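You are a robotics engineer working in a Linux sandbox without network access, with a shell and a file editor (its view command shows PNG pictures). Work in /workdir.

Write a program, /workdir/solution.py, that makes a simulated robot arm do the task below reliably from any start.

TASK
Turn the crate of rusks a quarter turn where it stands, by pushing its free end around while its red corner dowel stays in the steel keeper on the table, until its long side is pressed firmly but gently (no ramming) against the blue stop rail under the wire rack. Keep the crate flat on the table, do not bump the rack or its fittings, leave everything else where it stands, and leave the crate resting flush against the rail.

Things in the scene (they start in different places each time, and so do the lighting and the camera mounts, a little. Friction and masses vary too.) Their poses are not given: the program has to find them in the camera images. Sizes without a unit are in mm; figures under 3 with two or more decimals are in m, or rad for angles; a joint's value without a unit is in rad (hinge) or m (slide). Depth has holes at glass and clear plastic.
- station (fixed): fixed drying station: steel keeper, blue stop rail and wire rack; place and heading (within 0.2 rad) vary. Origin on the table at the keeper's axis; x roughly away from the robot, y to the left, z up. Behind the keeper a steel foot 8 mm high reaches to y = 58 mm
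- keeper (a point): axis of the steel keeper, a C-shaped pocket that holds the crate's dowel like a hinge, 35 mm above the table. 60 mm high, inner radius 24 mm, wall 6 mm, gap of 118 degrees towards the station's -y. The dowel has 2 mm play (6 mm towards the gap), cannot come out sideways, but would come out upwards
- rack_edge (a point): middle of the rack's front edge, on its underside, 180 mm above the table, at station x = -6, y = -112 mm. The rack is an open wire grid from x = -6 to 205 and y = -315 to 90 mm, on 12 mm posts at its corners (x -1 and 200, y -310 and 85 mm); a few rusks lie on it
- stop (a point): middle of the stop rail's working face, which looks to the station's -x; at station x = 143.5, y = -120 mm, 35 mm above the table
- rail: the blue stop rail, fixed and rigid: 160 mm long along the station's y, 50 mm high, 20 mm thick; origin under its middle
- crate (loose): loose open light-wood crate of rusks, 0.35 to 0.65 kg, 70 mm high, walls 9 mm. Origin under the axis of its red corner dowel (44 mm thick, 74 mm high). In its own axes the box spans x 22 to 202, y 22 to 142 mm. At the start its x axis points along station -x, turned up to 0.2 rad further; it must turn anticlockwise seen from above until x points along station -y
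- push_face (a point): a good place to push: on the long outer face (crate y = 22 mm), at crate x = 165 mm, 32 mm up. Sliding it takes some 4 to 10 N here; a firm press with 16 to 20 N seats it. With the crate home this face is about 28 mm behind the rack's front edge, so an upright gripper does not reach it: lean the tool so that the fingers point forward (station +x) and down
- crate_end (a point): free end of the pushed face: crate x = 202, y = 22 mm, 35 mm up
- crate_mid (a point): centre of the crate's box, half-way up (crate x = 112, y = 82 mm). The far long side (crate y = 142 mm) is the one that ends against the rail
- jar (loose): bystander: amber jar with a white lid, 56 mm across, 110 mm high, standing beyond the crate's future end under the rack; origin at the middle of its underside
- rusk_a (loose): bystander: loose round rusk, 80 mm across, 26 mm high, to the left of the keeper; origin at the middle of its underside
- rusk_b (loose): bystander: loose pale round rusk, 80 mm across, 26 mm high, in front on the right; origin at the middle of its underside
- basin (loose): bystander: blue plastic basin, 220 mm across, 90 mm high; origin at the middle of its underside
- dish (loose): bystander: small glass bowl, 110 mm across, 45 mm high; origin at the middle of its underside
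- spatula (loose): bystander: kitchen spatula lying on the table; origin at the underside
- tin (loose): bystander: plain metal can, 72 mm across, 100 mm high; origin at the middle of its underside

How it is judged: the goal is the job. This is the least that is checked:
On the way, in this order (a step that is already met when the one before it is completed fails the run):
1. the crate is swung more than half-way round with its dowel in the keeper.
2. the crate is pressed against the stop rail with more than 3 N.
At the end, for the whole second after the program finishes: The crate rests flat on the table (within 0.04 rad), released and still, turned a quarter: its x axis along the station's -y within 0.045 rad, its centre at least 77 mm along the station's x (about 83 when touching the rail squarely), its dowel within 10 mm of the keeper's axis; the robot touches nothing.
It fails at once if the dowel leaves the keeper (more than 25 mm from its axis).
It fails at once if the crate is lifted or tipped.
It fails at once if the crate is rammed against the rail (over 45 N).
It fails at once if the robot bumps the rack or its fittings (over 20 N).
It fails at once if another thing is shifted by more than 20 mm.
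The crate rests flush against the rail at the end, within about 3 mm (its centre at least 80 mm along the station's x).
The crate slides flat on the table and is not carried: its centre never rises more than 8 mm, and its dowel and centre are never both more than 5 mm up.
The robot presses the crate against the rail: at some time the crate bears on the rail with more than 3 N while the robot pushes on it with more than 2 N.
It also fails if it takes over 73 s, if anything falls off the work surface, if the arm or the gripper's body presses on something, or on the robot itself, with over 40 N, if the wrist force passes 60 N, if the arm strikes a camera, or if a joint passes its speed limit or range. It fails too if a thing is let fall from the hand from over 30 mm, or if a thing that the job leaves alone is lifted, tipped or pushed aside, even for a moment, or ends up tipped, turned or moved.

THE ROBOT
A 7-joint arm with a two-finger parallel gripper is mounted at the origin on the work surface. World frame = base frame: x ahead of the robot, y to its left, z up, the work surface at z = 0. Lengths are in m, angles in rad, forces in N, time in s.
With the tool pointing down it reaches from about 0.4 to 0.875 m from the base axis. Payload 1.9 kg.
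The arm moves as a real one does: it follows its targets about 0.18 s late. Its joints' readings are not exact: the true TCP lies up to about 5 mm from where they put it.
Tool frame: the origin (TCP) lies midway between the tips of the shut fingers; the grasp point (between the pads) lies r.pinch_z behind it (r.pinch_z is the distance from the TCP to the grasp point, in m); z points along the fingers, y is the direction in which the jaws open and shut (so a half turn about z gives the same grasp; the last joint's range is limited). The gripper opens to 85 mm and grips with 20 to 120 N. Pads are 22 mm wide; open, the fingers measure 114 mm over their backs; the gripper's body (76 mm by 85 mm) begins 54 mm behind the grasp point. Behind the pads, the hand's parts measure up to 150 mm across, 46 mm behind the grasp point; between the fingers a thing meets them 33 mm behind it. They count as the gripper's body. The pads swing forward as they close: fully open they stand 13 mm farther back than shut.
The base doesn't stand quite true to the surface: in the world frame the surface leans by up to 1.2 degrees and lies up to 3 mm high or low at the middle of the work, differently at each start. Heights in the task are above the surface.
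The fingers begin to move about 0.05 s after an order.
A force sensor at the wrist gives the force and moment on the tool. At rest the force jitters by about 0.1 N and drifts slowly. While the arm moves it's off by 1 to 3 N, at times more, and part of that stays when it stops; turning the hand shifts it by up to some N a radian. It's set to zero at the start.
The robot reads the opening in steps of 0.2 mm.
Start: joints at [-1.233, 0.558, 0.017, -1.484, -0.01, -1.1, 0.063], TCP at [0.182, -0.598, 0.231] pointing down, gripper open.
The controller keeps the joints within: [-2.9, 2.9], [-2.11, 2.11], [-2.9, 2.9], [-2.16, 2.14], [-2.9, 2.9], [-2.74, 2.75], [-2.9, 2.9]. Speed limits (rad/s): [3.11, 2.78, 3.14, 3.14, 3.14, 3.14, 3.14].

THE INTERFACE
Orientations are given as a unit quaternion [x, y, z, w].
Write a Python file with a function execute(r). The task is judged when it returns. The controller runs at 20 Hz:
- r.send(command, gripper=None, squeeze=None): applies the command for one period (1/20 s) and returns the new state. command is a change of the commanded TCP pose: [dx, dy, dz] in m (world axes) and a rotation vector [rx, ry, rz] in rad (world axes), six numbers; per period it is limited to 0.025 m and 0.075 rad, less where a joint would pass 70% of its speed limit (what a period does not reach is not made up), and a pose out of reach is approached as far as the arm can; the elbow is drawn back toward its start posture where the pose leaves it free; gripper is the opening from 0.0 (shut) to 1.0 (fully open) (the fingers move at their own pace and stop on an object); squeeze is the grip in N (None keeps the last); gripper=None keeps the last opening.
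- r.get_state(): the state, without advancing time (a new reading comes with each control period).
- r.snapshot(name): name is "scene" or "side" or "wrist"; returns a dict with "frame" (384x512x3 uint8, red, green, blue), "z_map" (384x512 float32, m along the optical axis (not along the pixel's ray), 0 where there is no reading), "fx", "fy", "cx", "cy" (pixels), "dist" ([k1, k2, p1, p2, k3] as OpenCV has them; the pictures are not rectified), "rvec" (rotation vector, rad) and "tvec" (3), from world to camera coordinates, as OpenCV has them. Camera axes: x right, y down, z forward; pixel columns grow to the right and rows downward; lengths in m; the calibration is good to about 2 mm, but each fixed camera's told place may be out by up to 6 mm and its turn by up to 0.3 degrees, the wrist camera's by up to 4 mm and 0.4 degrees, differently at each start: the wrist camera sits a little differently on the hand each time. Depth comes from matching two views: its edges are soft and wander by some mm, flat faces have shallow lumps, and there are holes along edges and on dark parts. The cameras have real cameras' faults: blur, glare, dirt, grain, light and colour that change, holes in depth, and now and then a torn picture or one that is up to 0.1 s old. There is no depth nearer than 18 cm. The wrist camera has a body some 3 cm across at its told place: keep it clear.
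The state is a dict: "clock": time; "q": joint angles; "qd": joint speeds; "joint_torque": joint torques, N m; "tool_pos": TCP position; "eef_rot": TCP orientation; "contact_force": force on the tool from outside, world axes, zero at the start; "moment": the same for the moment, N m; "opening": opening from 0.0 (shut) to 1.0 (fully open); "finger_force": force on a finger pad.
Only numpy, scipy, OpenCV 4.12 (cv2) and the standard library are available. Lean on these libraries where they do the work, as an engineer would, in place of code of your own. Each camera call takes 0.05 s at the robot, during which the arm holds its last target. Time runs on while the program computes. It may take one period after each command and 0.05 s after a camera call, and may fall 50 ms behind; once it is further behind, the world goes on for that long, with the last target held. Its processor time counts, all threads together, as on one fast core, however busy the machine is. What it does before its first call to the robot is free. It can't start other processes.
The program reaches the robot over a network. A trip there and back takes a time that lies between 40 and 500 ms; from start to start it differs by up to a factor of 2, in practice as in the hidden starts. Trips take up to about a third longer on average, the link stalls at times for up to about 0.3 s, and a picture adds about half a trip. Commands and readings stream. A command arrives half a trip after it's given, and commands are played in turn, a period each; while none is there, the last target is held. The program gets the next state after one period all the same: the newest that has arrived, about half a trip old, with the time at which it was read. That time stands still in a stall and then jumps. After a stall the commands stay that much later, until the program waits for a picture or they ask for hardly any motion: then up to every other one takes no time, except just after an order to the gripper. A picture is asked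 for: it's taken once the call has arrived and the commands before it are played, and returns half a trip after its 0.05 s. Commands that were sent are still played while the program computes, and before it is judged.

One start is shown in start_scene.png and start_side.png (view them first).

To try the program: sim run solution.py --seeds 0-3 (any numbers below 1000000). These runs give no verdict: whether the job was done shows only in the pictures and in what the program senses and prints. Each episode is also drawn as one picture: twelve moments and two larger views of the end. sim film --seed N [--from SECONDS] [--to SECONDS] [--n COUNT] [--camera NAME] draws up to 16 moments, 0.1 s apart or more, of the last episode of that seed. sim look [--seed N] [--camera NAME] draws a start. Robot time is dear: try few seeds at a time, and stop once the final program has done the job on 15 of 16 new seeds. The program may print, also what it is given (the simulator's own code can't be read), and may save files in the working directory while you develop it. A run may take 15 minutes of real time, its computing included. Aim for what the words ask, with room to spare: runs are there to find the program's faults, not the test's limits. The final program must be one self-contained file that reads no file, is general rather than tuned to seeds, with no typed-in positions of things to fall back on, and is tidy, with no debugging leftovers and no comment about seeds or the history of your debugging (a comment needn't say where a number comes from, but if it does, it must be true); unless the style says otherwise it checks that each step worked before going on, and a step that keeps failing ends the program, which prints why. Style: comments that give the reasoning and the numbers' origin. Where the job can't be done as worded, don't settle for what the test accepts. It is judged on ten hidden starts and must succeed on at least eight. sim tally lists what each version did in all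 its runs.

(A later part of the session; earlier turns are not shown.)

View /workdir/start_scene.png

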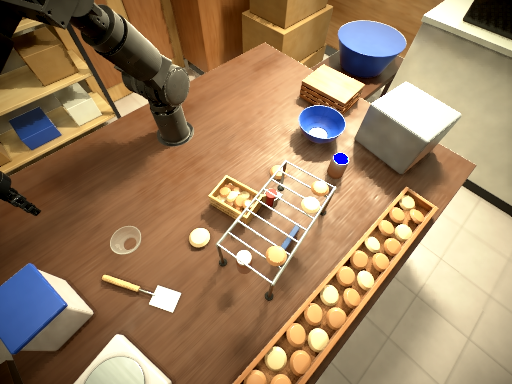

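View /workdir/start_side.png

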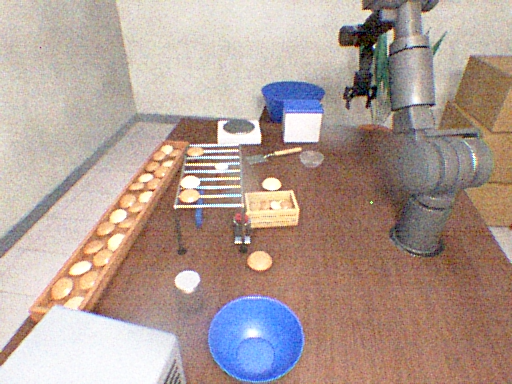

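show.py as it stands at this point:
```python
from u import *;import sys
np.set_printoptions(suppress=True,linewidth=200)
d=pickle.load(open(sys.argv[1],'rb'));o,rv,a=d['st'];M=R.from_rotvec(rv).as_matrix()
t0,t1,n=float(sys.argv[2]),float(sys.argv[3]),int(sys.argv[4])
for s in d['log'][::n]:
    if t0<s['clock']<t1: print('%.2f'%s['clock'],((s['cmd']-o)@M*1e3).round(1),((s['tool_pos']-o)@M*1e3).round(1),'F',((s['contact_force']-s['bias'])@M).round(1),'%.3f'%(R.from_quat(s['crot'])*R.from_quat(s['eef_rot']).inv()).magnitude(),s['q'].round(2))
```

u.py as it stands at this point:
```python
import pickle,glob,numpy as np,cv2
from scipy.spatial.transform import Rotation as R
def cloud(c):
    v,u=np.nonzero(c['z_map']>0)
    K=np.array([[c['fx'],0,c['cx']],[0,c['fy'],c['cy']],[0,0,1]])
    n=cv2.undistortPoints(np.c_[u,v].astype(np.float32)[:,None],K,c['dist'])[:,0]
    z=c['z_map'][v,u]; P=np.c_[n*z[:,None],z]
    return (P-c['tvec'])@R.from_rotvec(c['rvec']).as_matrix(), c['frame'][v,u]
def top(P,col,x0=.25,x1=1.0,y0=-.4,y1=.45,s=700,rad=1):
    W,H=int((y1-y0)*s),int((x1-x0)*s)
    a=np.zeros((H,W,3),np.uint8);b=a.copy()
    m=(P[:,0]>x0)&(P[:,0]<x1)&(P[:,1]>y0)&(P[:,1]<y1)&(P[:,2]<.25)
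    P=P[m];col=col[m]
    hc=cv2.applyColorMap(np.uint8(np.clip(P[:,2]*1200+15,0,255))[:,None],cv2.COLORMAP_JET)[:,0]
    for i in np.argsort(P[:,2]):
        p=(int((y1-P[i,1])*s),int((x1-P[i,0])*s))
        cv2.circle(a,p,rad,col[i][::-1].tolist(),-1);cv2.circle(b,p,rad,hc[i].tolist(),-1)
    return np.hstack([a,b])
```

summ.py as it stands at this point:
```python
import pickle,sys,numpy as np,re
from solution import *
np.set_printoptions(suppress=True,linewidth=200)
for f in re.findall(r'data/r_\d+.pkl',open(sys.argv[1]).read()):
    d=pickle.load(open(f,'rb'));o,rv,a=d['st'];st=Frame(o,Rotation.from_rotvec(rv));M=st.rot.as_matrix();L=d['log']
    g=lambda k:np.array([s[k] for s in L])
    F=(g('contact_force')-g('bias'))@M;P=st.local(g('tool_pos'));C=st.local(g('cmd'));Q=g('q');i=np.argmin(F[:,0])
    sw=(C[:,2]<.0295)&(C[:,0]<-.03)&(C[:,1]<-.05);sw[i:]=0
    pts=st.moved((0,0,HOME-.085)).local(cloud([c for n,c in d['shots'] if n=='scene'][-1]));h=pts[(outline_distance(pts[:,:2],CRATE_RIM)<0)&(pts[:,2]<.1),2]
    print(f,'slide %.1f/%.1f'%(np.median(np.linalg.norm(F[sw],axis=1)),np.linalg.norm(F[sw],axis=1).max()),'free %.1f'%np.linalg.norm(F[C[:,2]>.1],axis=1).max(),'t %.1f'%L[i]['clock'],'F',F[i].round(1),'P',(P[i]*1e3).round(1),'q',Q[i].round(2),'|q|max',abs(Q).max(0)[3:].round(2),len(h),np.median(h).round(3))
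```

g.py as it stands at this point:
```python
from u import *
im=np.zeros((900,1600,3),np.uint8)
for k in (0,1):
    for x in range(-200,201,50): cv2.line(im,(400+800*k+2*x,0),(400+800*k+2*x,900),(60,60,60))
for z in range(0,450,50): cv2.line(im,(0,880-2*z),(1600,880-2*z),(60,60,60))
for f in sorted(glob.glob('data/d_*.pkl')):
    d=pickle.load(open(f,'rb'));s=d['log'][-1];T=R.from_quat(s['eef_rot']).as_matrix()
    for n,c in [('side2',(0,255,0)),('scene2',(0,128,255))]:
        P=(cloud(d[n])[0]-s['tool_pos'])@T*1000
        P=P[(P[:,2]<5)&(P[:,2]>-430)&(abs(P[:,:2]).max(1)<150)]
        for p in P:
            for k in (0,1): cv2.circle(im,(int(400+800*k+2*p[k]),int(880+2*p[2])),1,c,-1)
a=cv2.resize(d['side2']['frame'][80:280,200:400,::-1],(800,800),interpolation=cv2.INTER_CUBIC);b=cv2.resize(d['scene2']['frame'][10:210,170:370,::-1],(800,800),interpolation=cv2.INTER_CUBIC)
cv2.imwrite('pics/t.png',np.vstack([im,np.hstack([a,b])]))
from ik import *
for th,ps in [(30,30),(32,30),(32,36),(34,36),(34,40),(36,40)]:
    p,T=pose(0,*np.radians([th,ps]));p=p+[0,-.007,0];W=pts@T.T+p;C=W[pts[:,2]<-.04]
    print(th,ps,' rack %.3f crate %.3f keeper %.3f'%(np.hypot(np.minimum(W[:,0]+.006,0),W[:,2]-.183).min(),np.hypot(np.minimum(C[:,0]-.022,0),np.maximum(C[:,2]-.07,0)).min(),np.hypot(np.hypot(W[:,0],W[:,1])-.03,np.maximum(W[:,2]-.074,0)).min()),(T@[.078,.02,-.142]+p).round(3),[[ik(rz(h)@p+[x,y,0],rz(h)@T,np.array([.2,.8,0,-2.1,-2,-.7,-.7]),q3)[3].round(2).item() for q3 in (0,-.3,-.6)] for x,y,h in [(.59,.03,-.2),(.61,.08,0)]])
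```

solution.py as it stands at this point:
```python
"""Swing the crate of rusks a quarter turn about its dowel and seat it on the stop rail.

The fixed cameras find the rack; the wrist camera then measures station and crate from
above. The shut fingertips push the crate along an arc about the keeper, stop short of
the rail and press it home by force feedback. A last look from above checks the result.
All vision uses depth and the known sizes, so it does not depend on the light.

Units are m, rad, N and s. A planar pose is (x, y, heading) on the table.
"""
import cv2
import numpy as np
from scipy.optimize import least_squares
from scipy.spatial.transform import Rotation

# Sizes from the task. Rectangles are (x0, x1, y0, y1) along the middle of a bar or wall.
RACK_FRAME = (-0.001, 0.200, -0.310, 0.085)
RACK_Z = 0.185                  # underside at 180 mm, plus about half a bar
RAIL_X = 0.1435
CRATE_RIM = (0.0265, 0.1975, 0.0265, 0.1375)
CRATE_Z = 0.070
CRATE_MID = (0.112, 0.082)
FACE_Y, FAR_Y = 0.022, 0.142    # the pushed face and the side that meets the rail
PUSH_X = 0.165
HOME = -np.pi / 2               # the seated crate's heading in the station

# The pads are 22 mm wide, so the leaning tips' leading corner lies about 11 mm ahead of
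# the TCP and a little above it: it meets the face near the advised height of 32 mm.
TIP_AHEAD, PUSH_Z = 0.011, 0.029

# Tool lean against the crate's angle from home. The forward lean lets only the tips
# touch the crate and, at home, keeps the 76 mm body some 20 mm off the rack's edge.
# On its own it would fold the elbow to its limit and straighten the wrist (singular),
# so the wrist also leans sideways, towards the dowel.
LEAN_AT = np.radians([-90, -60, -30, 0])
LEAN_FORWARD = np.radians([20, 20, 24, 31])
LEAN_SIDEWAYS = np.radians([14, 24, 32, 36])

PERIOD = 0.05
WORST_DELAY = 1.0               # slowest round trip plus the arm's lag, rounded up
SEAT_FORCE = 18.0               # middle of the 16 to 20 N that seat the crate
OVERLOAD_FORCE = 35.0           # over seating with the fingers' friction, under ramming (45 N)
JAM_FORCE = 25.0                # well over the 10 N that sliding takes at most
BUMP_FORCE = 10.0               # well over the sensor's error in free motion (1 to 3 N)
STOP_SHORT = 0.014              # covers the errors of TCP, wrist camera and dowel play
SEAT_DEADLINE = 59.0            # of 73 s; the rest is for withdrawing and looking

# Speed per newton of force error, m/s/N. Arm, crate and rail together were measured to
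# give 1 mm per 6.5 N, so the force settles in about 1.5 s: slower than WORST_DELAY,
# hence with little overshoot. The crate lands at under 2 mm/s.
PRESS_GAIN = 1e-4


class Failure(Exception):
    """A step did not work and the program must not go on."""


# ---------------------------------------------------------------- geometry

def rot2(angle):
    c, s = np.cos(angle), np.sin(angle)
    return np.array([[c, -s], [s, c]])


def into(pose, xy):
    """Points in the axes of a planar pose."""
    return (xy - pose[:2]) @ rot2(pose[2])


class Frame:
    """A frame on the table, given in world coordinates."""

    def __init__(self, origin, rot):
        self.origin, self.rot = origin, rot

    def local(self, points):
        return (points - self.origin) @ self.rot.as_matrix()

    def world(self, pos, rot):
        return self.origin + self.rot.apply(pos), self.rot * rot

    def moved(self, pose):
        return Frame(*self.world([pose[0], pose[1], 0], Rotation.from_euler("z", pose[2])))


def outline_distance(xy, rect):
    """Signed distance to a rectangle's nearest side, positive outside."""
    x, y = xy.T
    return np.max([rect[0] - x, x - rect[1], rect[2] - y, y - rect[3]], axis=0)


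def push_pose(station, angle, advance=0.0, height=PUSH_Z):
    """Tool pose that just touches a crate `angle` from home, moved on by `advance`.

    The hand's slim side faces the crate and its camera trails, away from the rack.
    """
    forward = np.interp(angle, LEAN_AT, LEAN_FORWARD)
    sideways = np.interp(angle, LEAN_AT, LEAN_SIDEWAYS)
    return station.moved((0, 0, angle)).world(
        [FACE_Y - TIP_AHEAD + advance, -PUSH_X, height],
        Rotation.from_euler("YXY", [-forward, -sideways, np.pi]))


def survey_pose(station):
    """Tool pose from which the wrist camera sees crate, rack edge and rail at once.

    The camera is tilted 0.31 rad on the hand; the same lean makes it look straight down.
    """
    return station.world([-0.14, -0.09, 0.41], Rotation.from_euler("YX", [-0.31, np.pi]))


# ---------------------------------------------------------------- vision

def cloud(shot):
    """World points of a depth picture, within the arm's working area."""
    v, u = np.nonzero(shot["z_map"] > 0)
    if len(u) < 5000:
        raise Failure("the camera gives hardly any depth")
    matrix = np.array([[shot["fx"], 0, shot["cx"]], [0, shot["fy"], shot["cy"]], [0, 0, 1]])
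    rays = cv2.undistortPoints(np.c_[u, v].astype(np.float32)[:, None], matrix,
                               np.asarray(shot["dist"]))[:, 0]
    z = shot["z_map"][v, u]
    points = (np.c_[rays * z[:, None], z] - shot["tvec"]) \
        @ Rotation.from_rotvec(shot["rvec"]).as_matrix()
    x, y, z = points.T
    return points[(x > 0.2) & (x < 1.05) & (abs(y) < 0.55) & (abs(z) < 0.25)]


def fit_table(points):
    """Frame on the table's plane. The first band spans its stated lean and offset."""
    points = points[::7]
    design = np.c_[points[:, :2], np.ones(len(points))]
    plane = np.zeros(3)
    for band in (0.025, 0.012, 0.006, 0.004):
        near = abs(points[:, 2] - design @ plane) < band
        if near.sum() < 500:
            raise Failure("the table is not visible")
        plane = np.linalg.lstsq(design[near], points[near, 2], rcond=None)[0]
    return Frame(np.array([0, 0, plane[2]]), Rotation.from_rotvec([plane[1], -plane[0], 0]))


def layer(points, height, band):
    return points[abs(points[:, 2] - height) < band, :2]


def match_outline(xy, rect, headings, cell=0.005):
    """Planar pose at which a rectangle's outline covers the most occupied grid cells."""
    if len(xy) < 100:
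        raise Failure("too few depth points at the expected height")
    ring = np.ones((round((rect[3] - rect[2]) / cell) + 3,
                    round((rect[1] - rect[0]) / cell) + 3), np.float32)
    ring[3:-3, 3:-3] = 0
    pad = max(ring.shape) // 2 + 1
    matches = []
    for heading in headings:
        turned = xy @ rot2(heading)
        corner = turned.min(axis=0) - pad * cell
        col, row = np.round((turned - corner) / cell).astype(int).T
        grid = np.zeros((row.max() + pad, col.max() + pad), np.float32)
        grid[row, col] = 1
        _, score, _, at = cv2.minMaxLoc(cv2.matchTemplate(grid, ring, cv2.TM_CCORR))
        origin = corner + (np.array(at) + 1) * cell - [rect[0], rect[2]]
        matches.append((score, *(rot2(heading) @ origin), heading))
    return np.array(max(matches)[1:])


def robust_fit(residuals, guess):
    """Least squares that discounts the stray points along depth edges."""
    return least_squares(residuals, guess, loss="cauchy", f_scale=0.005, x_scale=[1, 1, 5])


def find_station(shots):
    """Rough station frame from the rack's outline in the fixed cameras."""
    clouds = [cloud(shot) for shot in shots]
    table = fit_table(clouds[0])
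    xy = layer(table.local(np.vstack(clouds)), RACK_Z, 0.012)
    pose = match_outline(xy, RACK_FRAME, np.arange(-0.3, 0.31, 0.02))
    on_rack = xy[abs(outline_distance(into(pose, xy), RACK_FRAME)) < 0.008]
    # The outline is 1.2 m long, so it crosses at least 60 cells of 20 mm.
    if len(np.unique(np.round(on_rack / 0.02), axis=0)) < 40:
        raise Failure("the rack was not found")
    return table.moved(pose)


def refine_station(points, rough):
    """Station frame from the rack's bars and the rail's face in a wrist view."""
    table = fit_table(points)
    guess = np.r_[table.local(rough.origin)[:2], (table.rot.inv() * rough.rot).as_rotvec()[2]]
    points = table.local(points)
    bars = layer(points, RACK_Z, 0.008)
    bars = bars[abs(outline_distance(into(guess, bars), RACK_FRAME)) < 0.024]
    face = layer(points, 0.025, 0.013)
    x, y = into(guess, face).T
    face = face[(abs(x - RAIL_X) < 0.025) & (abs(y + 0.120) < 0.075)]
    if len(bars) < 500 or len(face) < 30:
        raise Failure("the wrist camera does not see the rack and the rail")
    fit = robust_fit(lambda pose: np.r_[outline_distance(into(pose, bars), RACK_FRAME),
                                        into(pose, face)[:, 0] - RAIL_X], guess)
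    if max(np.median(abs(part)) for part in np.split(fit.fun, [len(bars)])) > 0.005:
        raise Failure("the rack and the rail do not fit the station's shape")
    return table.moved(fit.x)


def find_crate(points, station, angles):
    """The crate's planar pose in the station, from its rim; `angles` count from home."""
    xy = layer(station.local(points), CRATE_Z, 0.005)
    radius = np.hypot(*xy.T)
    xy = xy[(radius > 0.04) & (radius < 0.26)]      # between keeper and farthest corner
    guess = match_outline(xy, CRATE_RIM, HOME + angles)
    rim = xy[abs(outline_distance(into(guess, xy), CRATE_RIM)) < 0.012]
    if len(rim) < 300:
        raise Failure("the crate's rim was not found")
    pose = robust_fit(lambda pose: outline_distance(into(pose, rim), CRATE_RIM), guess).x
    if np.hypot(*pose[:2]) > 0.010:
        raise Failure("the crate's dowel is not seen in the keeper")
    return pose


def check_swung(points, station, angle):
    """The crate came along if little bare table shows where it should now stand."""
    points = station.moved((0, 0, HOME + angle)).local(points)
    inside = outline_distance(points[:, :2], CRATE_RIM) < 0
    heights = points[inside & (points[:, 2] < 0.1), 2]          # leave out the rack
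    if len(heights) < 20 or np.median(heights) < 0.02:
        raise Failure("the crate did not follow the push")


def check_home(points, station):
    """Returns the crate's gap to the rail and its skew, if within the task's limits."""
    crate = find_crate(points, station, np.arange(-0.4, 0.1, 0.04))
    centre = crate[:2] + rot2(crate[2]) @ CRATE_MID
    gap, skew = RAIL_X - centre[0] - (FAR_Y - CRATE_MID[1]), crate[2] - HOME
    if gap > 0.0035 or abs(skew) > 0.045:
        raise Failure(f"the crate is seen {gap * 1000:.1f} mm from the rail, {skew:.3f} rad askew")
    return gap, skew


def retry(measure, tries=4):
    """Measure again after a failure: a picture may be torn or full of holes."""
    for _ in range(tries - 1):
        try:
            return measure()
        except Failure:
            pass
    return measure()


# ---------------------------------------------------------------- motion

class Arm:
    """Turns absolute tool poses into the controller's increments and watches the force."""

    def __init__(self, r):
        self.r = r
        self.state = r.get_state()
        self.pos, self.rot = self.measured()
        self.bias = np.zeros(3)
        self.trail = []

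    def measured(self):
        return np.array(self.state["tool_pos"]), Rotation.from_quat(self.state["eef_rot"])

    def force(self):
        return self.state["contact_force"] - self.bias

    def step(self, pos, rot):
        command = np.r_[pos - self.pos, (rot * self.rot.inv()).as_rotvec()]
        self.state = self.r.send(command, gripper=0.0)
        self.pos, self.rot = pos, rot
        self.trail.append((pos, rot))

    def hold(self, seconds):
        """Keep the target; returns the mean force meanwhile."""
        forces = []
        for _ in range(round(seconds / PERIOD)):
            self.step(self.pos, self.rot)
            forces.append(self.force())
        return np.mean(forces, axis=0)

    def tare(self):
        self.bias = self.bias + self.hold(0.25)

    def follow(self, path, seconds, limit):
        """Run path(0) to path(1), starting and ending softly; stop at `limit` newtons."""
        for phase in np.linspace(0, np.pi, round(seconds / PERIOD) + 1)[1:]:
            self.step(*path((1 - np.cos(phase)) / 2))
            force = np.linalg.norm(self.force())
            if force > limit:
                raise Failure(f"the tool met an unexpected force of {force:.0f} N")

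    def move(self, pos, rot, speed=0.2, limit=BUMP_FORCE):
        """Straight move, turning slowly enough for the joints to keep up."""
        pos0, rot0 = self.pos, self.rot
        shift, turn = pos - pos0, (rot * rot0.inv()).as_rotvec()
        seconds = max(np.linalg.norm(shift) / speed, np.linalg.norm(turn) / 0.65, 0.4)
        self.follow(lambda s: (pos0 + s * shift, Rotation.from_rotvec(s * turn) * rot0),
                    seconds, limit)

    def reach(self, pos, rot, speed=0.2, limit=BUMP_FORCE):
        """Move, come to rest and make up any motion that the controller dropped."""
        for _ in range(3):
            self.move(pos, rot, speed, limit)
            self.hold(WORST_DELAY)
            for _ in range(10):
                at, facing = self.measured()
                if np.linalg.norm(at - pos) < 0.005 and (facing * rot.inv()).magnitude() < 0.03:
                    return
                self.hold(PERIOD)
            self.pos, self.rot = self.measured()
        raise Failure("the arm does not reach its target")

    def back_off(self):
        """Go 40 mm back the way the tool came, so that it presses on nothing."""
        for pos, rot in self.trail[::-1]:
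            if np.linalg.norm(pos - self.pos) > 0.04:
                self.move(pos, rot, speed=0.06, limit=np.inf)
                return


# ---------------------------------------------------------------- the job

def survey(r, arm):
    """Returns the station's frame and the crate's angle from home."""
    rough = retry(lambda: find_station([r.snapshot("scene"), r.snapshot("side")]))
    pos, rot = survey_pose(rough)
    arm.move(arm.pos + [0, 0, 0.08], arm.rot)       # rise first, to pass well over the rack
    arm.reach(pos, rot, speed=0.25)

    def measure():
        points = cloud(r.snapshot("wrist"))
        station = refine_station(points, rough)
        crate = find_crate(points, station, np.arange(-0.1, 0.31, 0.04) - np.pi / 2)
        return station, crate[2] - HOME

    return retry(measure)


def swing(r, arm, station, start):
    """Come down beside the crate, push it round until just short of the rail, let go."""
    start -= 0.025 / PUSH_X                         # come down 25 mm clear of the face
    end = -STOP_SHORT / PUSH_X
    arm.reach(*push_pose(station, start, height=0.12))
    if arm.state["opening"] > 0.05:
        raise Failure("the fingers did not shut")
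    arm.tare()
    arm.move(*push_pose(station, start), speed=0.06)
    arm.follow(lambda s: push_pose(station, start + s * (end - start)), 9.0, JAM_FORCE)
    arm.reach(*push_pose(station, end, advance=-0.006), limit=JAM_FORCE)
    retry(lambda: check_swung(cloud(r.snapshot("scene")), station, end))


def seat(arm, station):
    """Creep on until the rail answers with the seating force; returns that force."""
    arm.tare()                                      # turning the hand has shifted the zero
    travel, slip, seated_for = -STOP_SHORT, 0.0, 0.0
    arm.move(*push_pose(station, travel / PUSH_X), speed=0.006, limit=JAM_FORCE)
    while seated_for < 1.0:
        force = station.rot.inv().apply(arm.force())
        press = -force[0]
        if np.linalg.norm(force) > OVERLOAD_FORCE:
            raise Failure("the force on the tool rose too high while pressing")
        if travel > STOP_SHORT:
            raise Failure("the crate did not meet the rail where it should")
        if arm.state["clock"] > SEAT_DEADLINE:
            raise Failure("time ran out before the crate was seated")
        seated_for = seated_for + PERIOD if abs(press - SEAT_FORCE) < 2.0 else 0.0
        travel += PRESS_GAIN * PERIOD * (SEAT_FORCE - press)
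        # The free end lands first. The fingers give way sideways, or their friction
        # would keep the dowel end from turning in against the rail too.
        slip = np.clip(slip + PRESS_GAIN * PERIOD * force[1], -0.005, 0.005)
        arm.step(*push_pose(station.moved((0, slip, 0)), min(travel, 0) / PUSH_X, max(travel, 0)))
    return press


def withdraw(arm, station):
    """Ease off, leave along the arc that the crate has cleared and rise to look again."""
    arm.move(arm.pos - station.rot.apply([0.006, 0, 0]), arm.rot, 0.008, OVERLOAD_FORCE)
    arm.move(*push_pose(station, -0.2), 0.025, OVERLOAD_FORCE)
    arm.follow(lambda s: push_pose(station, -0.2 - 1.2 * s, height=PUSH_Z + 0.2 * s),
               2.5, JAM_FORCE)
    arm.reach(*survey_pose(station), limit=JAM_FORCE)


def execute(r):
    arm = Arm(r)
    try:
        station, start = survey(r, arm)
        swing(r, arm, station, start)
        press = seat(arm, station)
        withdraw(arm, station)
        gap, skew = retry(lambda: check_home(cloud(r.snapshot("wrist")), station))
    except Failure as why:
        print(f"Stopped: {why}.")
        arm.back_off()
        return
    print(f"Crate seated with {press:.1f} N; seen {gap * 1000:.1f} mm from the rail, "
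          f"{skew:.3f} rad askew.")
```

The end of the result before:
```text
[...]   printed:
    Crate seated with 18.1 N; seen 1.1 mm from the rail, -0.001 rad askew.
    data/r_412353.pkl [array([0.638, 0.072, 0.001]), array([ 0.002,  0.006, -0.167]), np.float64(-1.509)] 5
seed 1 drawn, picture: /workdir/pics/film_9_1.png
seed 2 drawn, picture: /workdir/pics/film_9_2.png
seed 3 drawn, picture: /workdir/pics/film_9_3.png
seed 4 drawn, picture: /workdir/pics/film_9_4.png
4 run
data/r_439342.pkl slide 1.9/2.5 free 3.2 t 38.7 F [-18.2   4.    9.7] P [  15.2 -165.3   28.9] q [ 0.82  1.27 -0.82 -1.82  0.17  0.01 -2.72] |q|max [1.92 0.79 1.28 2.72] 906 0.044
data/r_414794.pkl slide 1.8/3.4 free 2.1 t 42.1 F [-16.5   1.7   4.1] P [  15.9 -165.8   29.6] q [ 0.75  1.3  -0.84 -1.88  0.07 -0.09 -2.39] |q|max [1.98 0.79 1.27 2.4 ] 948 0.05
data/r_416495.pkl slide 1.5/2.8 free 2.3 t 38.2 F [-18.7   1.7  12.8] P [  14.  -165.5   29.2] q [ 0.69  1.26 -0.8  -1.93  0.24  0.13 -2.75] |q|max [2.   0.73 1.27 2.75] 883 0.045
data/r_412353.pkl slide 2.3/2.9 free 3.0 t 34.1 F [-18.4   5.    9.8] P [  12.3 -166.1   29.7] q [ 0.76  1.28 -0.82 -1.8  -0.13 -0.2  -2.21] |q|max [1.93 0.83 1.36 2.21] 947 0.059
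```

```bash
cd /workdir; python3 show.py data/r_416495.pkl 17 42 10;python3 show.py data/r_439342.pkl 33 42 8;python3 show.py data/r_414794.pkl 33 44 10
cat > fin.py <<'E'
import pickle,sys,re
from solution import *
from u import top
ims=[]
for f in re.findall(r'data/r_\d+.pkl',open(sys.argv[1]).read())[:4]:
    d=pickle.load(open(f,'rb'));o,rv,a=d['st'];st=Frame(o,Rotation.from_rotvec(rv));c=d['shots'][-1][1]
    P=st.local(cloud(c));P=P[P[:,2]<.1]
    col=cv2.applyColorMap(np.uint8(np.clip((P[:,2]-.04)*6000,0,255))[:,None],cv2.COLORMAP_JET)[:,0,::-1]
    a=top(P,col,-.05,.19,-.22,.04,2000)[:,:520]
    v,u=np.mgrid[:a.shape[0],:520];W=st.rot.apply(np.c_[.19-v.ravel()/2000,.04-u.ravel()/2000,0*u.ravel()+.07])+o
    uv=cv2.projectPoints(W,c['rvec'],c['tvec'],np.array([[c['fx'],0,c['cx']],[0,c['fy'],c['cy']],[0,0,1]]),c['dist'])[0].reshape(-1,520,2).astype(np.float32)
    b=cv2.remap(c['frame'][...,::-1].copy(),uv,None,cv2.INTER_CUBIC)
    a=a.copy()
    for im in(a,b): cv2.line(im,(0,93),(520,93),(0,255,0))
    ims.append(np.vstack([a,b]))
cv2.imwrite('pics/t.png',np.hstack(ims))
E
python3 fin.py o.txt
```

View /workdir/pics/t.png

```text
17.38 [ -10.1 -165.1   29. ] [ -21.2 -166.    29.6] F [-1.1  2.   0.2] 0.049 [ 0.72  1.26 -0.84 -2.   -0.45  0.05 -1.95]
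17.88 [  -4.6 -165.3   29. ] [ -14.9 -168.    29.8] F [-0.9 -0.2 -0.3] 0.035 [ 0.73  1.28 -0.85 -2.   -0.32  0.09 -2.11]
18.38 [  -3.3 -165.3   29. ] [  -3.7 -166.1   32.2] F [-0.3 -0.2 -0.4] 0.007 [ 0.73  1.28 -0.85 -1.98 -0.19  0.11 -2.24]
18.88 [  -9.  -164.8   29. ] [  -3.7 -165.    28.8] F [0.4 0.3 0.1] 0.004 [ 0.72  1.28 -0.84 -1.97 -0.1   0.1  -2.34]
19.38 [  -9.  -164.8   29. ] [  -7.7 -165.    30. ] F [ 0.5 -0.3  0.2] 0.001 [ 0.72  1.27 -0.83 -1.97 -0.02  0.1  -2.42]
20.21 [  -9.  -164.8   29. ] [  -9.5 -165.1   29.9] F [ 0.3 -0.1  0.2] 0.002 [ 0.72  1.27 -0.82 -1.96  0.07  0.08 -2.51]
20.71 [  -6.9 -165.    29. ] [  -8.5 -165.2   29.9] F [-0.  -0.1  0. ] 0.002 [ 0.72  1.26 -0.82 -1.96  0.1   0.08 -2.55]
21.20 [  -3.2 -165.3   29. ] [  -4.5 -165.6   29.9] F [0.4 0.2 0.1] 0.002 [ 0.72  1.26 -0.82 -1.94  0.13  0.07 -2.58]
21.71 [  -2.3 -165.3   29. ] [  -2.9 -165.7   29.9] F [0.2 0.1 0.1] 0.004 [ 0.71  1.26 -0.82 -1.93  0.15  0.06 -2.61]
22.21 [  -1.4 -165.4   29. ] [  -2.5 -166.    29.8] F [-0.2 -0.3 -0.1] 0.006 [ 0.71  1.26 -0.82 -1.93  0.17  0.06 -2.63]
22.71 [  -0.5 -165.4   29. ] [  -1.4 -165.9   29.9] F [-0.8 -0.3 -0.2] 0.005 [ 0.71  1.26 -0.82 -1.93  0.18  0.07 -2.64]
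23.21 [   0.4 -165.4   29. ] [   0.5 -165.5   30. ] F [-0.5 -0.2 -0.4] 0.003 [ 0.71  1.26 -0.82 -1.93  0.19  0.07 -2.66]
23.71 [   1.2 -165.4   29. ] [   1.4 -165.5   30. ] F [-0.6 -0.3 -0.6] 0.003 [ 0.71  1.26 -0.82 -1.93  0.2   0.08 -2.67]
24.21 [   2.1 -165.4   29. ] [   2.3 -165.5   30. ] F [-0.7 -0.2 -0.5] 0.003 [ 0.71  1.26 -0.81 -1.93  0.21  0.08 -2.68]
24.70 [   3.  -165.4   29. ] [   3.3 -165.4   30. ] F [-0.5 -0.4 -0.4] 0.003 [ 0.71  1.26 -0.81 -1.93  0.21  0.09 -2.69]
25.21 [   3.8 -165.4   29. ] [   4.5 -165.3   30. ] F [-0.8 -0.2 -0.5] 0.003 [ 0.71  1.26 -0.81 -1.93  0.22  0.09 -2.7 ]
25.70 [   4.7 -165.4   29. ] [   5.5 -165.2   30. ] F [-0.1 -0.1 -0.4] 0.002 [ 0.7   1.26 -0.81 -1.93  0.22  0.1  -2.7 ]
26.21 [   5.6 -165.3   29. ] [   5.3 -165.7   30. ] F [0.2 0.3 0. ] 0.004 [ 0.7   1.26 -0.81 -1.93  0.22  0.11 -2.71]
26.71 [   6.5 -165.3   29. ] [   6.  -165.7   29.9] F [-0.8  0.1  0.4] 0.004 [ 0.7   1.26 -0.81 -1.94  0.23  0.11 -2.72]
27.21 [   7.4 -165.3   29. ] [   7.  -165.6   29.9] F [-0.9 -0.5  0.2] 0.004 [ 0.7   1.26 -0.81 -1.94  0.23  0.12 -2.72]
27.70 [   8.2 -165.2   29. ] [   7.8 -165.6   29.9] F [-0.9 -0.7  0.2] 0.004 [ 0.7   1.26 -0.81 -1.94  0.23  0.12 -2.73]
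28.21 [   9.1 -165.2   29. ] [   8.7 -165.6   29.9] F [-1.  -0.6  0.3] 0.004 [ 0.7   1.26 -0.81 -1.94  0.23  0.13 -2.73]
28.70 [   9.9 -165.2   29. ] [   9.5 -165.5   29.9] F [-0.9 -0.2  0.2] 0.004 [ 0.7   1.26 -0.81 -1.94  0.23  0.13 -2.74]
29.20 [  10.8 -165.2   29. ] [  10.4 -165.5   29.9] F [-0.9 -0.3  0.2] 0.004 [ 0.7   1.26 -0.8  -1.94  0.23  0.14 -2.74]
29.68 [  11.6 -165.2   29. ] [  11.  -165.6   29.9] F [-0.7  0.1  0.5] 0.002 [ 0.7   1.26 -0.8  -1.94  0.23  0.14 -2.74]
30.21 [  12.5 -165.1   29. ] [  10.9 -165.9   29.9] F [-0.3  0.8  0.5] 0.002 [ 0.69  1.26 -0.8  -1.94  0.23  0.14 -2.74]
30.70 [  13.4 -165.1   29. ] [  12.1 -165.8   29.8] F [-0.7 -0.4  0.4] 0.003 [ 0.69  1.26 -0.8  -1.94  0.23  0.14 -2.75]
31.21 [  14.2 -165.2   29. ] [  13.2 -165.5   29.7] F [-4.  -1.1  1.3] 0.003 [ 0.69  1.26 -0.8  -1.93  0.23  0.14 -2.75]
31.71 [  14.8 -165.2   29. ] [  13.4 -165.6   29.6] F [-7.2 -0.1  3.2] 0.004 [ 0.69  1.26 -0.8  -1.93  0.23  0.14 -2.75]
32.20 [  15.3 -165.2   29. ] [  13.6 -165.6   29.5] F [-9.3  1.   5. ] 0.005 [ 0.69  1.26 -0.8  -1.93  0.23  0.13 -2.75]
32.70 [  15.7 -165.1   29. ] [  13.6 -165.6   29.4] F [-11.    1.4   6.8] 0.006 [ 0.69  1.26 -0.8  -1.93  0.23  0.13 -2.75]
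33.21 [  16. -165.   29.] [  13.7 -165.6   29.3] F [-12.3   1.8   8.3] 0.006 [ 0.69  1.26 -0.8  -1.93  0.23  0.13 -2.75]
33.71 [  16.3 -164.9   29. ] [  13.8 -165.6   29.3] F [-13.2   2.    9.4] 0.007 [ 0.69  1.26 -0.8  -1.93  0.23  0.13 -2.75]
34.20 [  16.5 -164.8   29. ] [  13.8 -165.6   29.2] F [-13.9   1.7  10.5] 0.007 [ 0.69  1.26 -0.8  -1.93  0.23  0.13 -2.75]
34.70 [  16.7 -164.8   29. ] [  13.8 -165.5   29.2] F [-14.5   1.6  11.4] 0.008 [ 0.69  1.26 -0.8  -1.93  0.23  0.13 -2.75]
35.20 [  16.9 -164.7   29. ] [  13.8 -165.5   29.2] F [-15.    1.3  12.1] 0.008 [ 0.69  1.26 -0.8  -1.93  0.23  0.13 -2.75]
35.71 [  17.  -164.6   29. ] [  13.9 -165.5   29.1] F [-15.5   1.1  12.9] 0.008 [ 0.69  1.26 -0.8  -1.93  0.23  0.13 -2.75]
36.21 [  17.1 -164.6   29. ] [  13.9 -165.5   29.1] F [-15.9   0.9  13.5] 0.009 [ 0.69  1.26 -0.8  -1.93  0.23  0.13 -2.75]
36.70 [  17.2 -164.5   29. ] [  13.9 -165.5   29.1] F [-16.2   0.9  13.9] 0.009 [ 0.69  1.26 -0.8  -1.93  0.23  0.13 -2.75]
37.20 [  17.3 -164.5   29. ] [  13.9 -165.5   29.1] F [-16.4   0.8  14.3] 0.009 [ 0.69  1.26 -0.8  -1.93  0.23  0.13 -2.75]
37.71 [  15.3 -164.5   29. ] [  13.9 -165.5   29.1] F [-15.5   1.2  13.7] 0.009 [ 0.69  1.26 -0.8  -1.93  0.24  0.13 -2.75]
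38.21 [  11.2 -164.5   29. ] [  13.9 -165.5   29.2] F [-15.7   2.2  10.9] 0.007 [ 0.69  1.26 -0.8  -1.93  0.24  0.13 -2.75]
38.71 [  -0.5 -164.3   29. ] [   7.6 -166.3   27.5] F [ 0.5  0.1 -0. ] 0.039 [ 0.69  1.26 -0.8  -1.93  0.25  0.11 -2.74]
39.21 [ -18.1 -164.    29. ] [ -11.1 -164.3   29.6] F [0.3 0.2 0.5] 0.041 [ 0.72  1.26 -0.82 -1.91  0.27 -0.01 -2.69]
39.71 [ -25.1 -163.5   32.1] [ -22.2 -164.2   29.7] F [-0.1  0.   0.2] 0.015 [ 0.73  1.26 -0.83 -1.9   0.27 -0.08 -2.65]
40.21 [ -56.9 -155.3   65.3] [ -39.6 -161.1   47.2] F [ 0.1 -0.1  0.1] 0.106 [ 0.74  1.22 -0.85 -1.88  0.24 -0.22 -2.58]
40.71 [-106.  -126.9  122.7] [ -83.6 -142.9   95.3] F [-0.3 -0.3  0.5] 0.153 [ 0.75  1.09 -0.87 -1.83  0.2  -0.55 -2.43]
41.21 [-143.8  -81.6  182.6] [-129.2 -103.7  157.6] F [0.2 0.2 0.7] 0.144 [ 0.76  0.92 -0.87 -1.77  0.2  -0.87 -2.19]
41.71 [-158.9  -45.6  222. ] [-153.9  -62.2  208.3] F [-1.2 -0.2 -0.7] 0.084 [ 0.79  0.79 -0.87 -1.74  0.19 -1.06 -1.93]
33.07 [  16.3 -164.9   29. ] [  14.8 -165.3   29.5] F [-8.3  1.8 -0.4] 0.004 [ 0.82  1.27 -0.82 -1.83  0.16  0.02 -2.71]
33.48 [  16.6 -164.8   29. ] [  14.9 -165.3   29.4] F [-9.8  2.1  0.2] 0.005 [ 0.82  1.27 -0.82 -1.83  0.17  0.02 -2.71]
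33.88 [  16.9 -164.7   29. ] [  14.9 -165.3   29.1] F [-11.6   2.9   4.2] 0.006 [ 0.82  1.27 -0.82 -1.82  0.17  0.02 -2.71]
34.27 [  17.2 -164.6   29. ] [  15.  -165.3   29.1] F [-12.1   2.6   4.9] 0.006 [ 0.82  1.27 -0.82 -1.82  0.17  0.02 -2.72]
34.68 [  17.4 -164.5   29. ] [  15.  -165.3   29.1] F [-12.7   2.1   5.5] 0.007 [ 0.82  1.27 -0.82 -1.82  0.17  0.02 -2.72]
35.08 [  17.6 -164.4   29. ] [  15.  -165.2   29.1] F [-13.3   1.7   5.9] 0.007 [ 0.82  1.27 -0.82 -1.82  0.17  0.02 -2.72]
35.48 [  17.8 -164.4   29. ] [  15.1 -165.2   29. ] F [-13.7   1.4   6.5] 0.007 [ 0.82  1.27 -0.82 -1.82  0.17  0.02 -2.72]
35.88 [  17.9 -164.3   29. ] [  15.1 -165.2   29. ] F [-14.1   1.1   6.9] 0.008 [ 0.82  1.27 -0.82 -1.82  0.17  0.01 -2.72]
36.28 [  18.1 -164.3   29. ] [  15.1 -165.1   29. ] F [-14.7   0.8   7.3] 0.008 [ 0.82  1.27 -0.82 -1.82  0.17  0.01 -2.72]
36.68 [  18.2 -164.3   29. ] [  15.1 -165.1   29. ] F [-15.    0.6   7.7] 0.008 [ 0.82  1.27 -0.82 -1.82  0.17  0.01 -2.72]
37.08 [  18.3 -164.2   29. ] [  15.1 -165.1   29. ] F [-15.3   0.2   8. ] 0.008 [ 0.82  1.27 -0.82 -1.82  0.17  0.01 -2.72]
37.48 [  18.4 -164.2   29. ] [  15.1 -165.1   28.9] F [-15.5  -0.    8.2] 0.009 [ 0.82  1.27 -0.82 -1.82  0.17  0.01 -2.72]
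37.88 [  18.5 -164.2   29. ] [  15.2 -165.1   28.9] F [-15.7  -0.3   8.5] 0.009 [ 0.82  1.27 -0.82 -1.82  0.17  0.01 -2.72]
38.28 [  18.6 -164.2   29. ] [  15.2 -165.3   28.9] F [-17.9   3.9   9.7] 0.009 [ 0.82  1.27 -0.82 -1.82  0.17  0.01 -2.72]
38.67 [  18.6 -164.    29. ] [  15.2 -165.3   28.9] F [-18.1   3.9   9.6] 0.009 [ 0.82  1.27 -0.82 -1.82  0.17  0.01 -2.72]
38.92 [  18.5 -163.9   29. ] [  15.2 -165.3   28.9] F [-17.5   3.9   9.8] 0.009 [ 0.82  1.27 -0.82 -1.82  0.17  0.01 -2.72]
39.48 [  14.7 -163.9   29. ] [  15.2 -165.2   28.9] F [-17.4   3.7  10. ] 0.009 [ 0.82  1.27 -0.82 -1.82  0.17  0.01 -2.72]
39.85 [  12.1 -163.9   29. ] [  15.2 -165.2   28.9] F [-17.9   3.9   9.6] 0.007 [ 0.82  1.27 -0.82 -1.82  0.18  0.01 -2.72]
40.28 [   2.8 -163.9   29. ] [  14.8 -165.5   28.9] F [-6.6  4.2  5.6] 0.046 [ 0.82  1.27 -0.82 -1.82  0.18  0.02 -2.72]
40.67 [ -12.2 -163.9   29. ] [  -2.6 -166.2   27.9] F [-1.1 -0.5 -0.3] 0.065 [ 0.83  1.27 -0.82 -1.82  0.19 -0.05 -2.69]
41.08 [ -21.6 -163.9   29. ] [ -15.  -164.3   29.1] F [0.1 0.5 0.4] 0.037 [ 0.84  1.27 -0.83 -1.8   0.19 -0.14 -2.64]
41.46 [ -28.9 -162.8   36. ] [ -21.4 -164.9   31.2] F [-0.1  0.2  0.7] 0.041 [ 0.84  1.26 -0.83 -1.8   0.16 -0.18 -2.59]
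41.88 [ -56.9 -155.3   65.3] [ -32.9 -163.6   41.5] F [ 0.2 -0.2  0.2] 0.146 [ 0.85  1.23 -0.83 -1.79  0.13 -0.26 -2.54]
33.29 [  16.5 -165.3   29. ] [  15.5 -166.1   29.9] F [-7.8  3.   0.1] 0.003 [ 0.75  1.29 -0.84 -1.89  0.07 -0.08 -2.4 ]
33.78 [  16.9 -165.2   29. ] [  15.6 -166.1   29.8] F [-9.8  3.7  1.1] 0.004 [ 0.75  1.29 -0.84 -1.89  0.07 -0.08 -2.4 ]
34.28 [  17.3 -165.    29. ] [  15.6 -166.1   29.8] F [-11.1   4.    1.9] 0.005 [ 0.75  1.29 -0.84 -1.89  0.07 -0.08 -2.4 ]
34.78 [  17.6 -164.8   29. ] [  15.7 -166.1   29.8] F [-12.2   4.    2.3] 0.006 [ 0.75  1.29 -0.84 -1.89  0.07 -0.08 -2.4 ]
35.28 [  17.9 -164.6   29. ] [  15.7 -166.1   29.7] F [-12.9   3.9   2.8] 0.006 [ 0.75  1.3  -0.84 -1.89  0.07 -0.08 -2.4 ]
35.78 [  18.1 -164.4   29. ] [  15.8 -166.    29.7] F [-13.5   3.9   3.1] 0.007 [ 0.75  1.3  -0.84 -1.89  0.07 -0.08 -2.4 ]
36.29 [  18.4 -164.2   29. ] [  15.8 -166.    29.7] F [-14.1   3.6   3.4] 0.007 [ 0.75  1.3  -0.84 -1.88  0.07 -0.09 -2.4 ]
36.79 [  18.5 -164.    29. ] [  15.8 -166.    29.7] F [-14.4   3.4   3.6] 0.008 [ 0.75  1.3  -0.84 -1.88  0.07 -0.09 -2.4 ]
37.29 [  18.7 -163.8   29. ] [  15.8 -166.    29.7] F [-14.8   3.1   3.9] 0.008 [ 0.75  1.3  -0.84 -1.88  0.07 -0.09 -2.4 ]
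37.59 [  18.9 -163.7   29. ] [  15.8 -166.    29.7] F [-14.9   3.    4. ] 0.008 [ 0.75  1.3  -0.84 -1.88  0.07 -0.09 -2.4 ]
38.29 [  19.  -163.5   29. ] [  15.8 -165.9   29.7] F [-15.3   2.7   4.1] 0.009 [ 0.75  1.3  -0.84 -1.88  0.07 -0.09 -2.4 ]
38.78 [  19.1 -163.4   29. ] [  15.8 -165.9   29.7] F [-15.4   2.4   4.3] 0.009 [ 0.75  1.3  -0.84 -1.88  0.07 -0.09 -2.4 ]
39.29 [  19.3 -163.3   29. ] [  15.9 -165.9   29.7] F [-15.6   2.3   4.3] 0.009 [ 0.75  1.3  -0.84 -1.88  0.07 -0.09 -2.4 ]
39.79 [  19.4 -163.2   29. ] [  15.9 -165.9   29.7] F [-15.8   2.1   4.3] 0.010 [ 0.75  1.3  -0.84 -1.88  0.07 -0.09 -2.4 ]
40.28 [  19.5 -163.1   29. ] [  15.9 -165.9   29.7] F [-16.    1.9   4.2] 0.010 [ 0.75  1.3  -0.84 -1.88  0.07 -0.09 -2.4 ]
40.78 [  19.6 -163.    29. ] [  15.9 -165.8   29.6] F [-16.    1.8   4.2] 0.010 [ 0.75  1.3  -0.84 -1.88  0.07 -0.09 -2.4 ]
41.28 [  19.7 -162.9   29. ] [  15.9 -165.8   29.6] F [-16.2   1.7   4.2] 0.011 [ 0.75  1.3  -0.84 -1.88  0.07 -0.09 -2.4 ]
41.78 [  15.8 -162.9   29. ] [  15.9 -165.8   29.6] F [-16.4   1.7   4.1] 0.011 [ 0.75  1.3  -0.84 -1.88  0.07 -0.09 -2.39]
42.28 [  12.  -162.9   29. ] [  15.8 -165.9   29.7] F [-14.2   3.5   4.1] 0.003 [ 0.75  1.3  -0.84 -1.88  0.07 -0.09 -2.39]
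42.79 [  -3.2 -163.4   29. ] [   6.5 -169.    31.1] F [-0.1  0.1  0. ] 0.044 [ 0.75  1.29 -0.84 -1.88  0.07 -0.13 -2.38]
43.29 [ -19.4 -163.8   29. ] [ -12.5 -163.2   30. ] F [-0.1 -0.1  0.4] 0.037 [ 0.75  1.26 -0.82 -1.87  0.07 -0.23 -2.33]
43.78 [ -26.8 -163.2   33.9] [ -21.7 -163.1   29.9] F [0.3 0.2 0.3] 0.029 [ 0.75  1.24 -0.8  -1.86  0.05 -0.28 -2.28]
```

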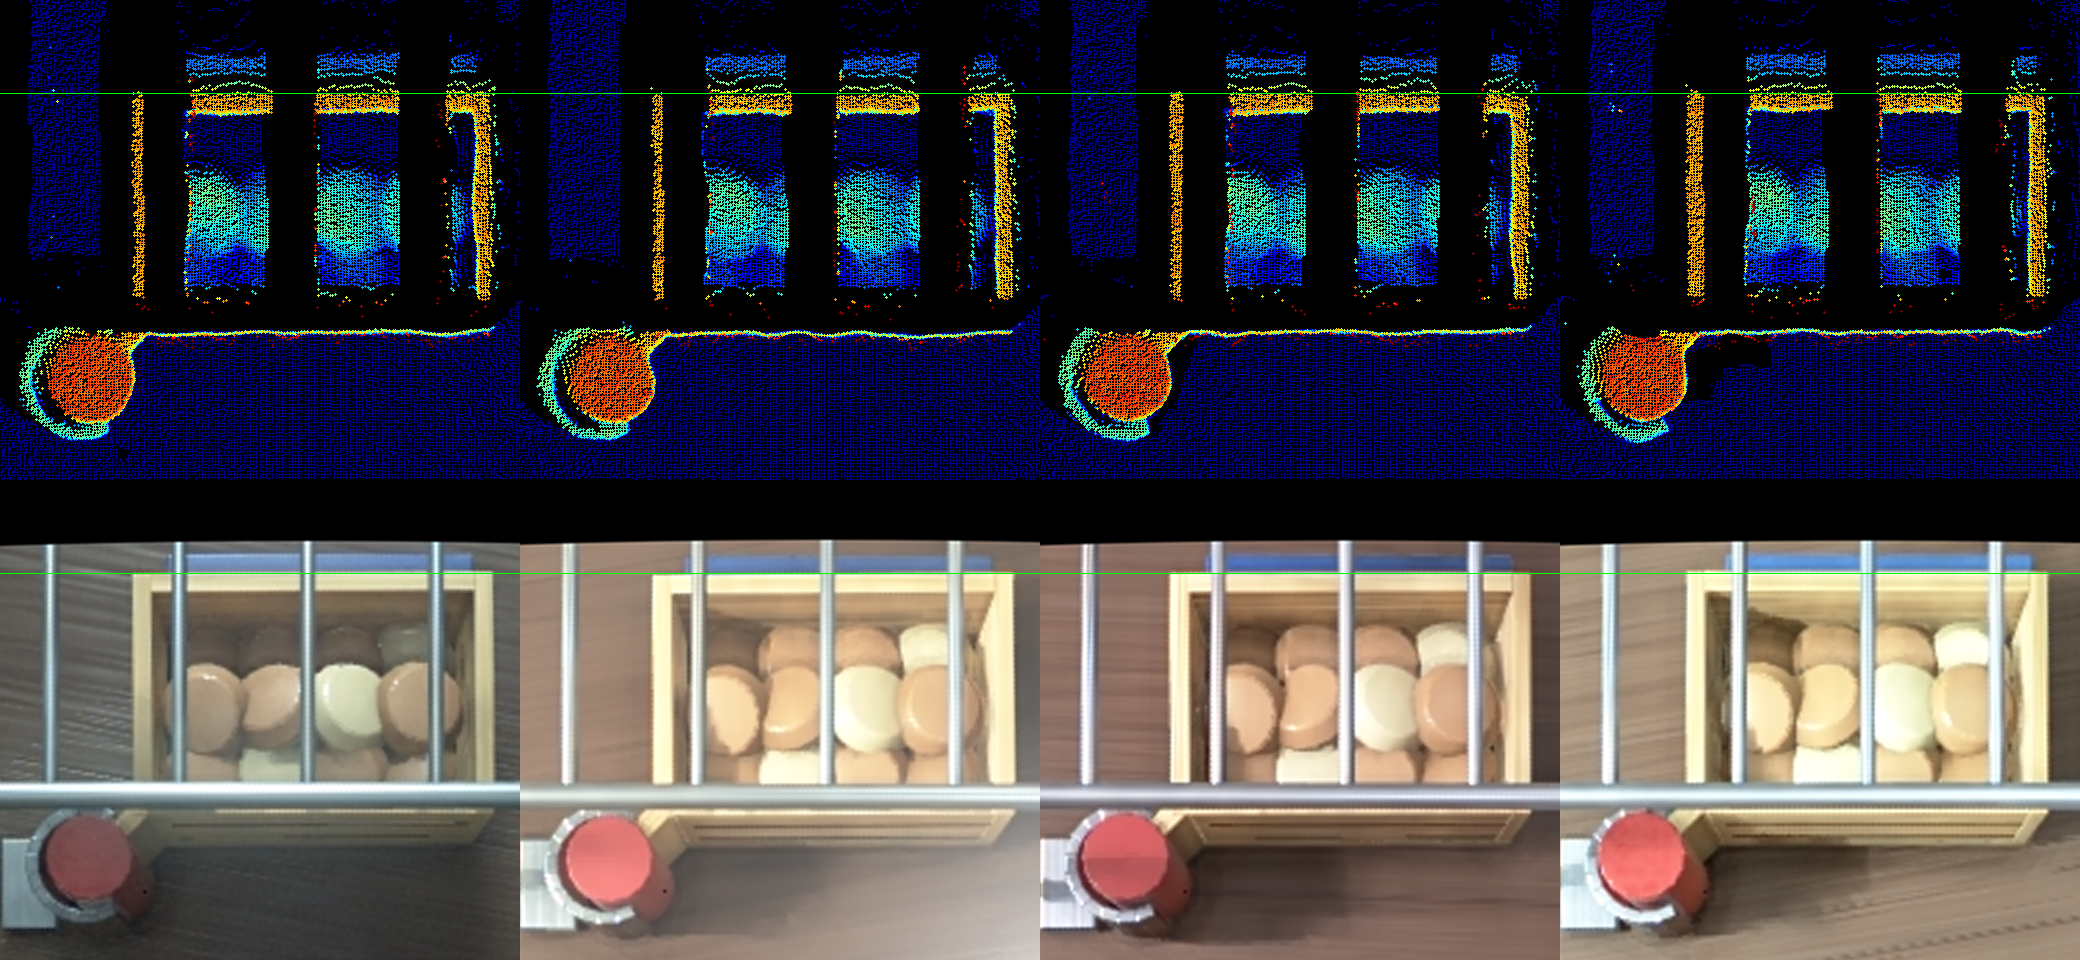

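```bash
cd /workdir; python3 - <<'E'
s=open('solution.py').read()
def rep(a,b):
    global s
    assert a in s,a
    s=s.replace(a,b)
rep('''lies about 11 mm ahead of''','''lies about 9 mm ahead of''')
rep('0.011, 0.029','0.009, 0.029')
rep('''# On its own it would fold the elbow to its limit and straighten the wrist (singular),
# so the wrist also leans sideways, towards the dowel.''','''# On its own it would bring the wrist closer to the base than the elbow can fold,
# so the wrist also leans sideways, towards the dowel.''')
rep('STOP_SHORT = 0.014 ','STOP_SHORT = 0.012 ')
rep('''SEAT_DEADLINE''' + ''' = 59.0''','''MAX_TRAVEL = 0.018              # past home: the same errors, and 6 mm for the arm's give
SEAT_DEADLINE = 59.0''')
rep('''# give 1 mm per 6.5 N, so the force settles in about 1.5 s: slower than WORST_DELAY,
# hence with little overshoot. The crate lands at under 2 mm/s.''','''# resist with up to 6.5 N/mm, so the force's time constant is 1.5 s or more: longer than
# WORST_DELAY, hence little overshoot. The crate lands at under 2 mm/s.''')
rep('''    travel, slip, seated_for = -STOP_SHORT, 0.0, 0.0
''','''    travel = -STOP_SHORT
    slip = rise = seated_for = 0.0
''')
rep('if travel > STOP_SHORT:','if travel > MAX_TRAVEL:')
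rep('''        arm.step(*push_pose(station.moved((0, slip, 0)), min(travel, 0) / PUSH_X, max(travel, 0)))
''','''        # They give way upwards too, but keep 4 N of downward load so as not to lift the crate.
        rise = min(rise + PRESS_GAIN * PERIOD * max(force[2] - 4.0, 0), 0.003)
        arm.step(*push_pose(station.moved((0, slip, 0)), min(travel, 0) / PUSH_X,
                            advance=max(travel, 0), height=PUSH_Z + rise))
''')
rep("or their friction\n        # would keep the dowel end from turning in against the rail too.","so that their friction\n        # does not keep the dowel end from turning in against the rail too.")
open('solution.py','w').write(s)
E
cat solution.py wrap.txt > dev.py && sim run dev.py --seeds 100-103 > o.txt; cat o.txt; python3 summ.py o.txt
```

```text
seed 100: ran (45.96 s)
  peaks (forces smoothed over 0.04 s; joint_speed as a share of its limit): {'wrist_N': 17.3, 'joint_speed': 0.28}
  printed:
    Crate seated with 16.4 N; seen 1.6 mm from the rail, 0.002 rad askew.
    data/r_412648.pkl [array([0.63 , 0.082, 0.002]), array([ 0.003,  0.003, -0.189]), np.float64(-1.389)] 5
seed 101: ran (48.34 s)
  peaks (forces smoothed over 0.04 s; joint_speed as a share of its limit): {'wrist_N': 21.55, 'joint_speed': 0.24}
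  printed:
    Crate seated with 16.5 N; seen 1.7 mm from the rail, 0.009 rad askew.
    data/r_381168.pkl [array([0.635, 0.049, 0.002]), array([-0.006, -0.026,  0.037]), np.float64(-1.48)] 5
seed 102: ran (41.05 s)
  peaks (forces smoothed over 0.04 s; joint_speed as a share of its limit): {'wrist_N': 20.13, 'joint_speed': 0.29}
  printed:
    Crate seated with 18.8 N; seen 1.8 mm from the rail, 0.001 rad askew.
    data/r_441952.pkl [array([0.6  , 0.079, 0.001]), array([ 0.013, -0.008, -0.083]), np.float64(-1.444)] 5
seed 103: ran (53.02 s)
  peaks (forces smoothed over 0.04 s; joint_speed as a share of its limit): {'wrist_N': 22.21, 'joint_speed': 0.24}
  printed:
    Crate seated with 16.4 N; seen 1.7 mm from the rail, 0.009 rad askew.
    data/r_414722.pkl [array([0.605, 0.029, 0.001]), array([ 0.002, -0.016,  0.138]), np.float64(-1.426)] 5
seed 100 drawn, picture: /workdir/pics/film_13_100.png
seed 101 drawn, picture: /workdir/pics/film_13_101.png
seed 102 drawn, picture: /workdir/pics/film_13_102.png
seed 103 drawn, picture: /workdir/pics/film_13_103.png
4 run
data/r_412648.pkl slide 1.6/2.2 free 2.6 t 35.8 F [-16.5   1.9   4.6] P [  16.2 -164.9   29.8] q [ 0.78  1.27 -0.81 -1.8  -0.16 -0.23 -2.15] |q|max [1.95 0.81 1.37 2.15] 901 0.053
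data/r_381168.pkl slide 1.6/3.4 free 3.1 t 39.1 F [-18.1   3.1  12. ] P [  15.6 -165.3   28.7] q [ 0.7   1.3  -0.84 -1.81  0.19  0.02 -2.69] |q|max [1.91 0.8  1.27 2.69] 988 0.047
data/r_441952.pkl slide 2.1/3.3 free 2.1 t 31.5 F [-19.    2.7   5.6] P [  11.2 -166.1   29.7] q [ 0.81  1.3  -0.84 -1.89  0.08 -0.06 -2.43] |q|max [1.98 0.78 1.27 2.43] 834 0.051
data/r_414722.pkl slide 1.3/2.2 free 2.5 t 43.6 F [-17.5  -1.8  11.9] P [  15.5 -165.3   28.2] q [ 0.64  1.25 -0.78 -1.9   0.13  0.19 -2.77] |q|max [2.01 0.71 1.27 2.77] 986 0.046
```

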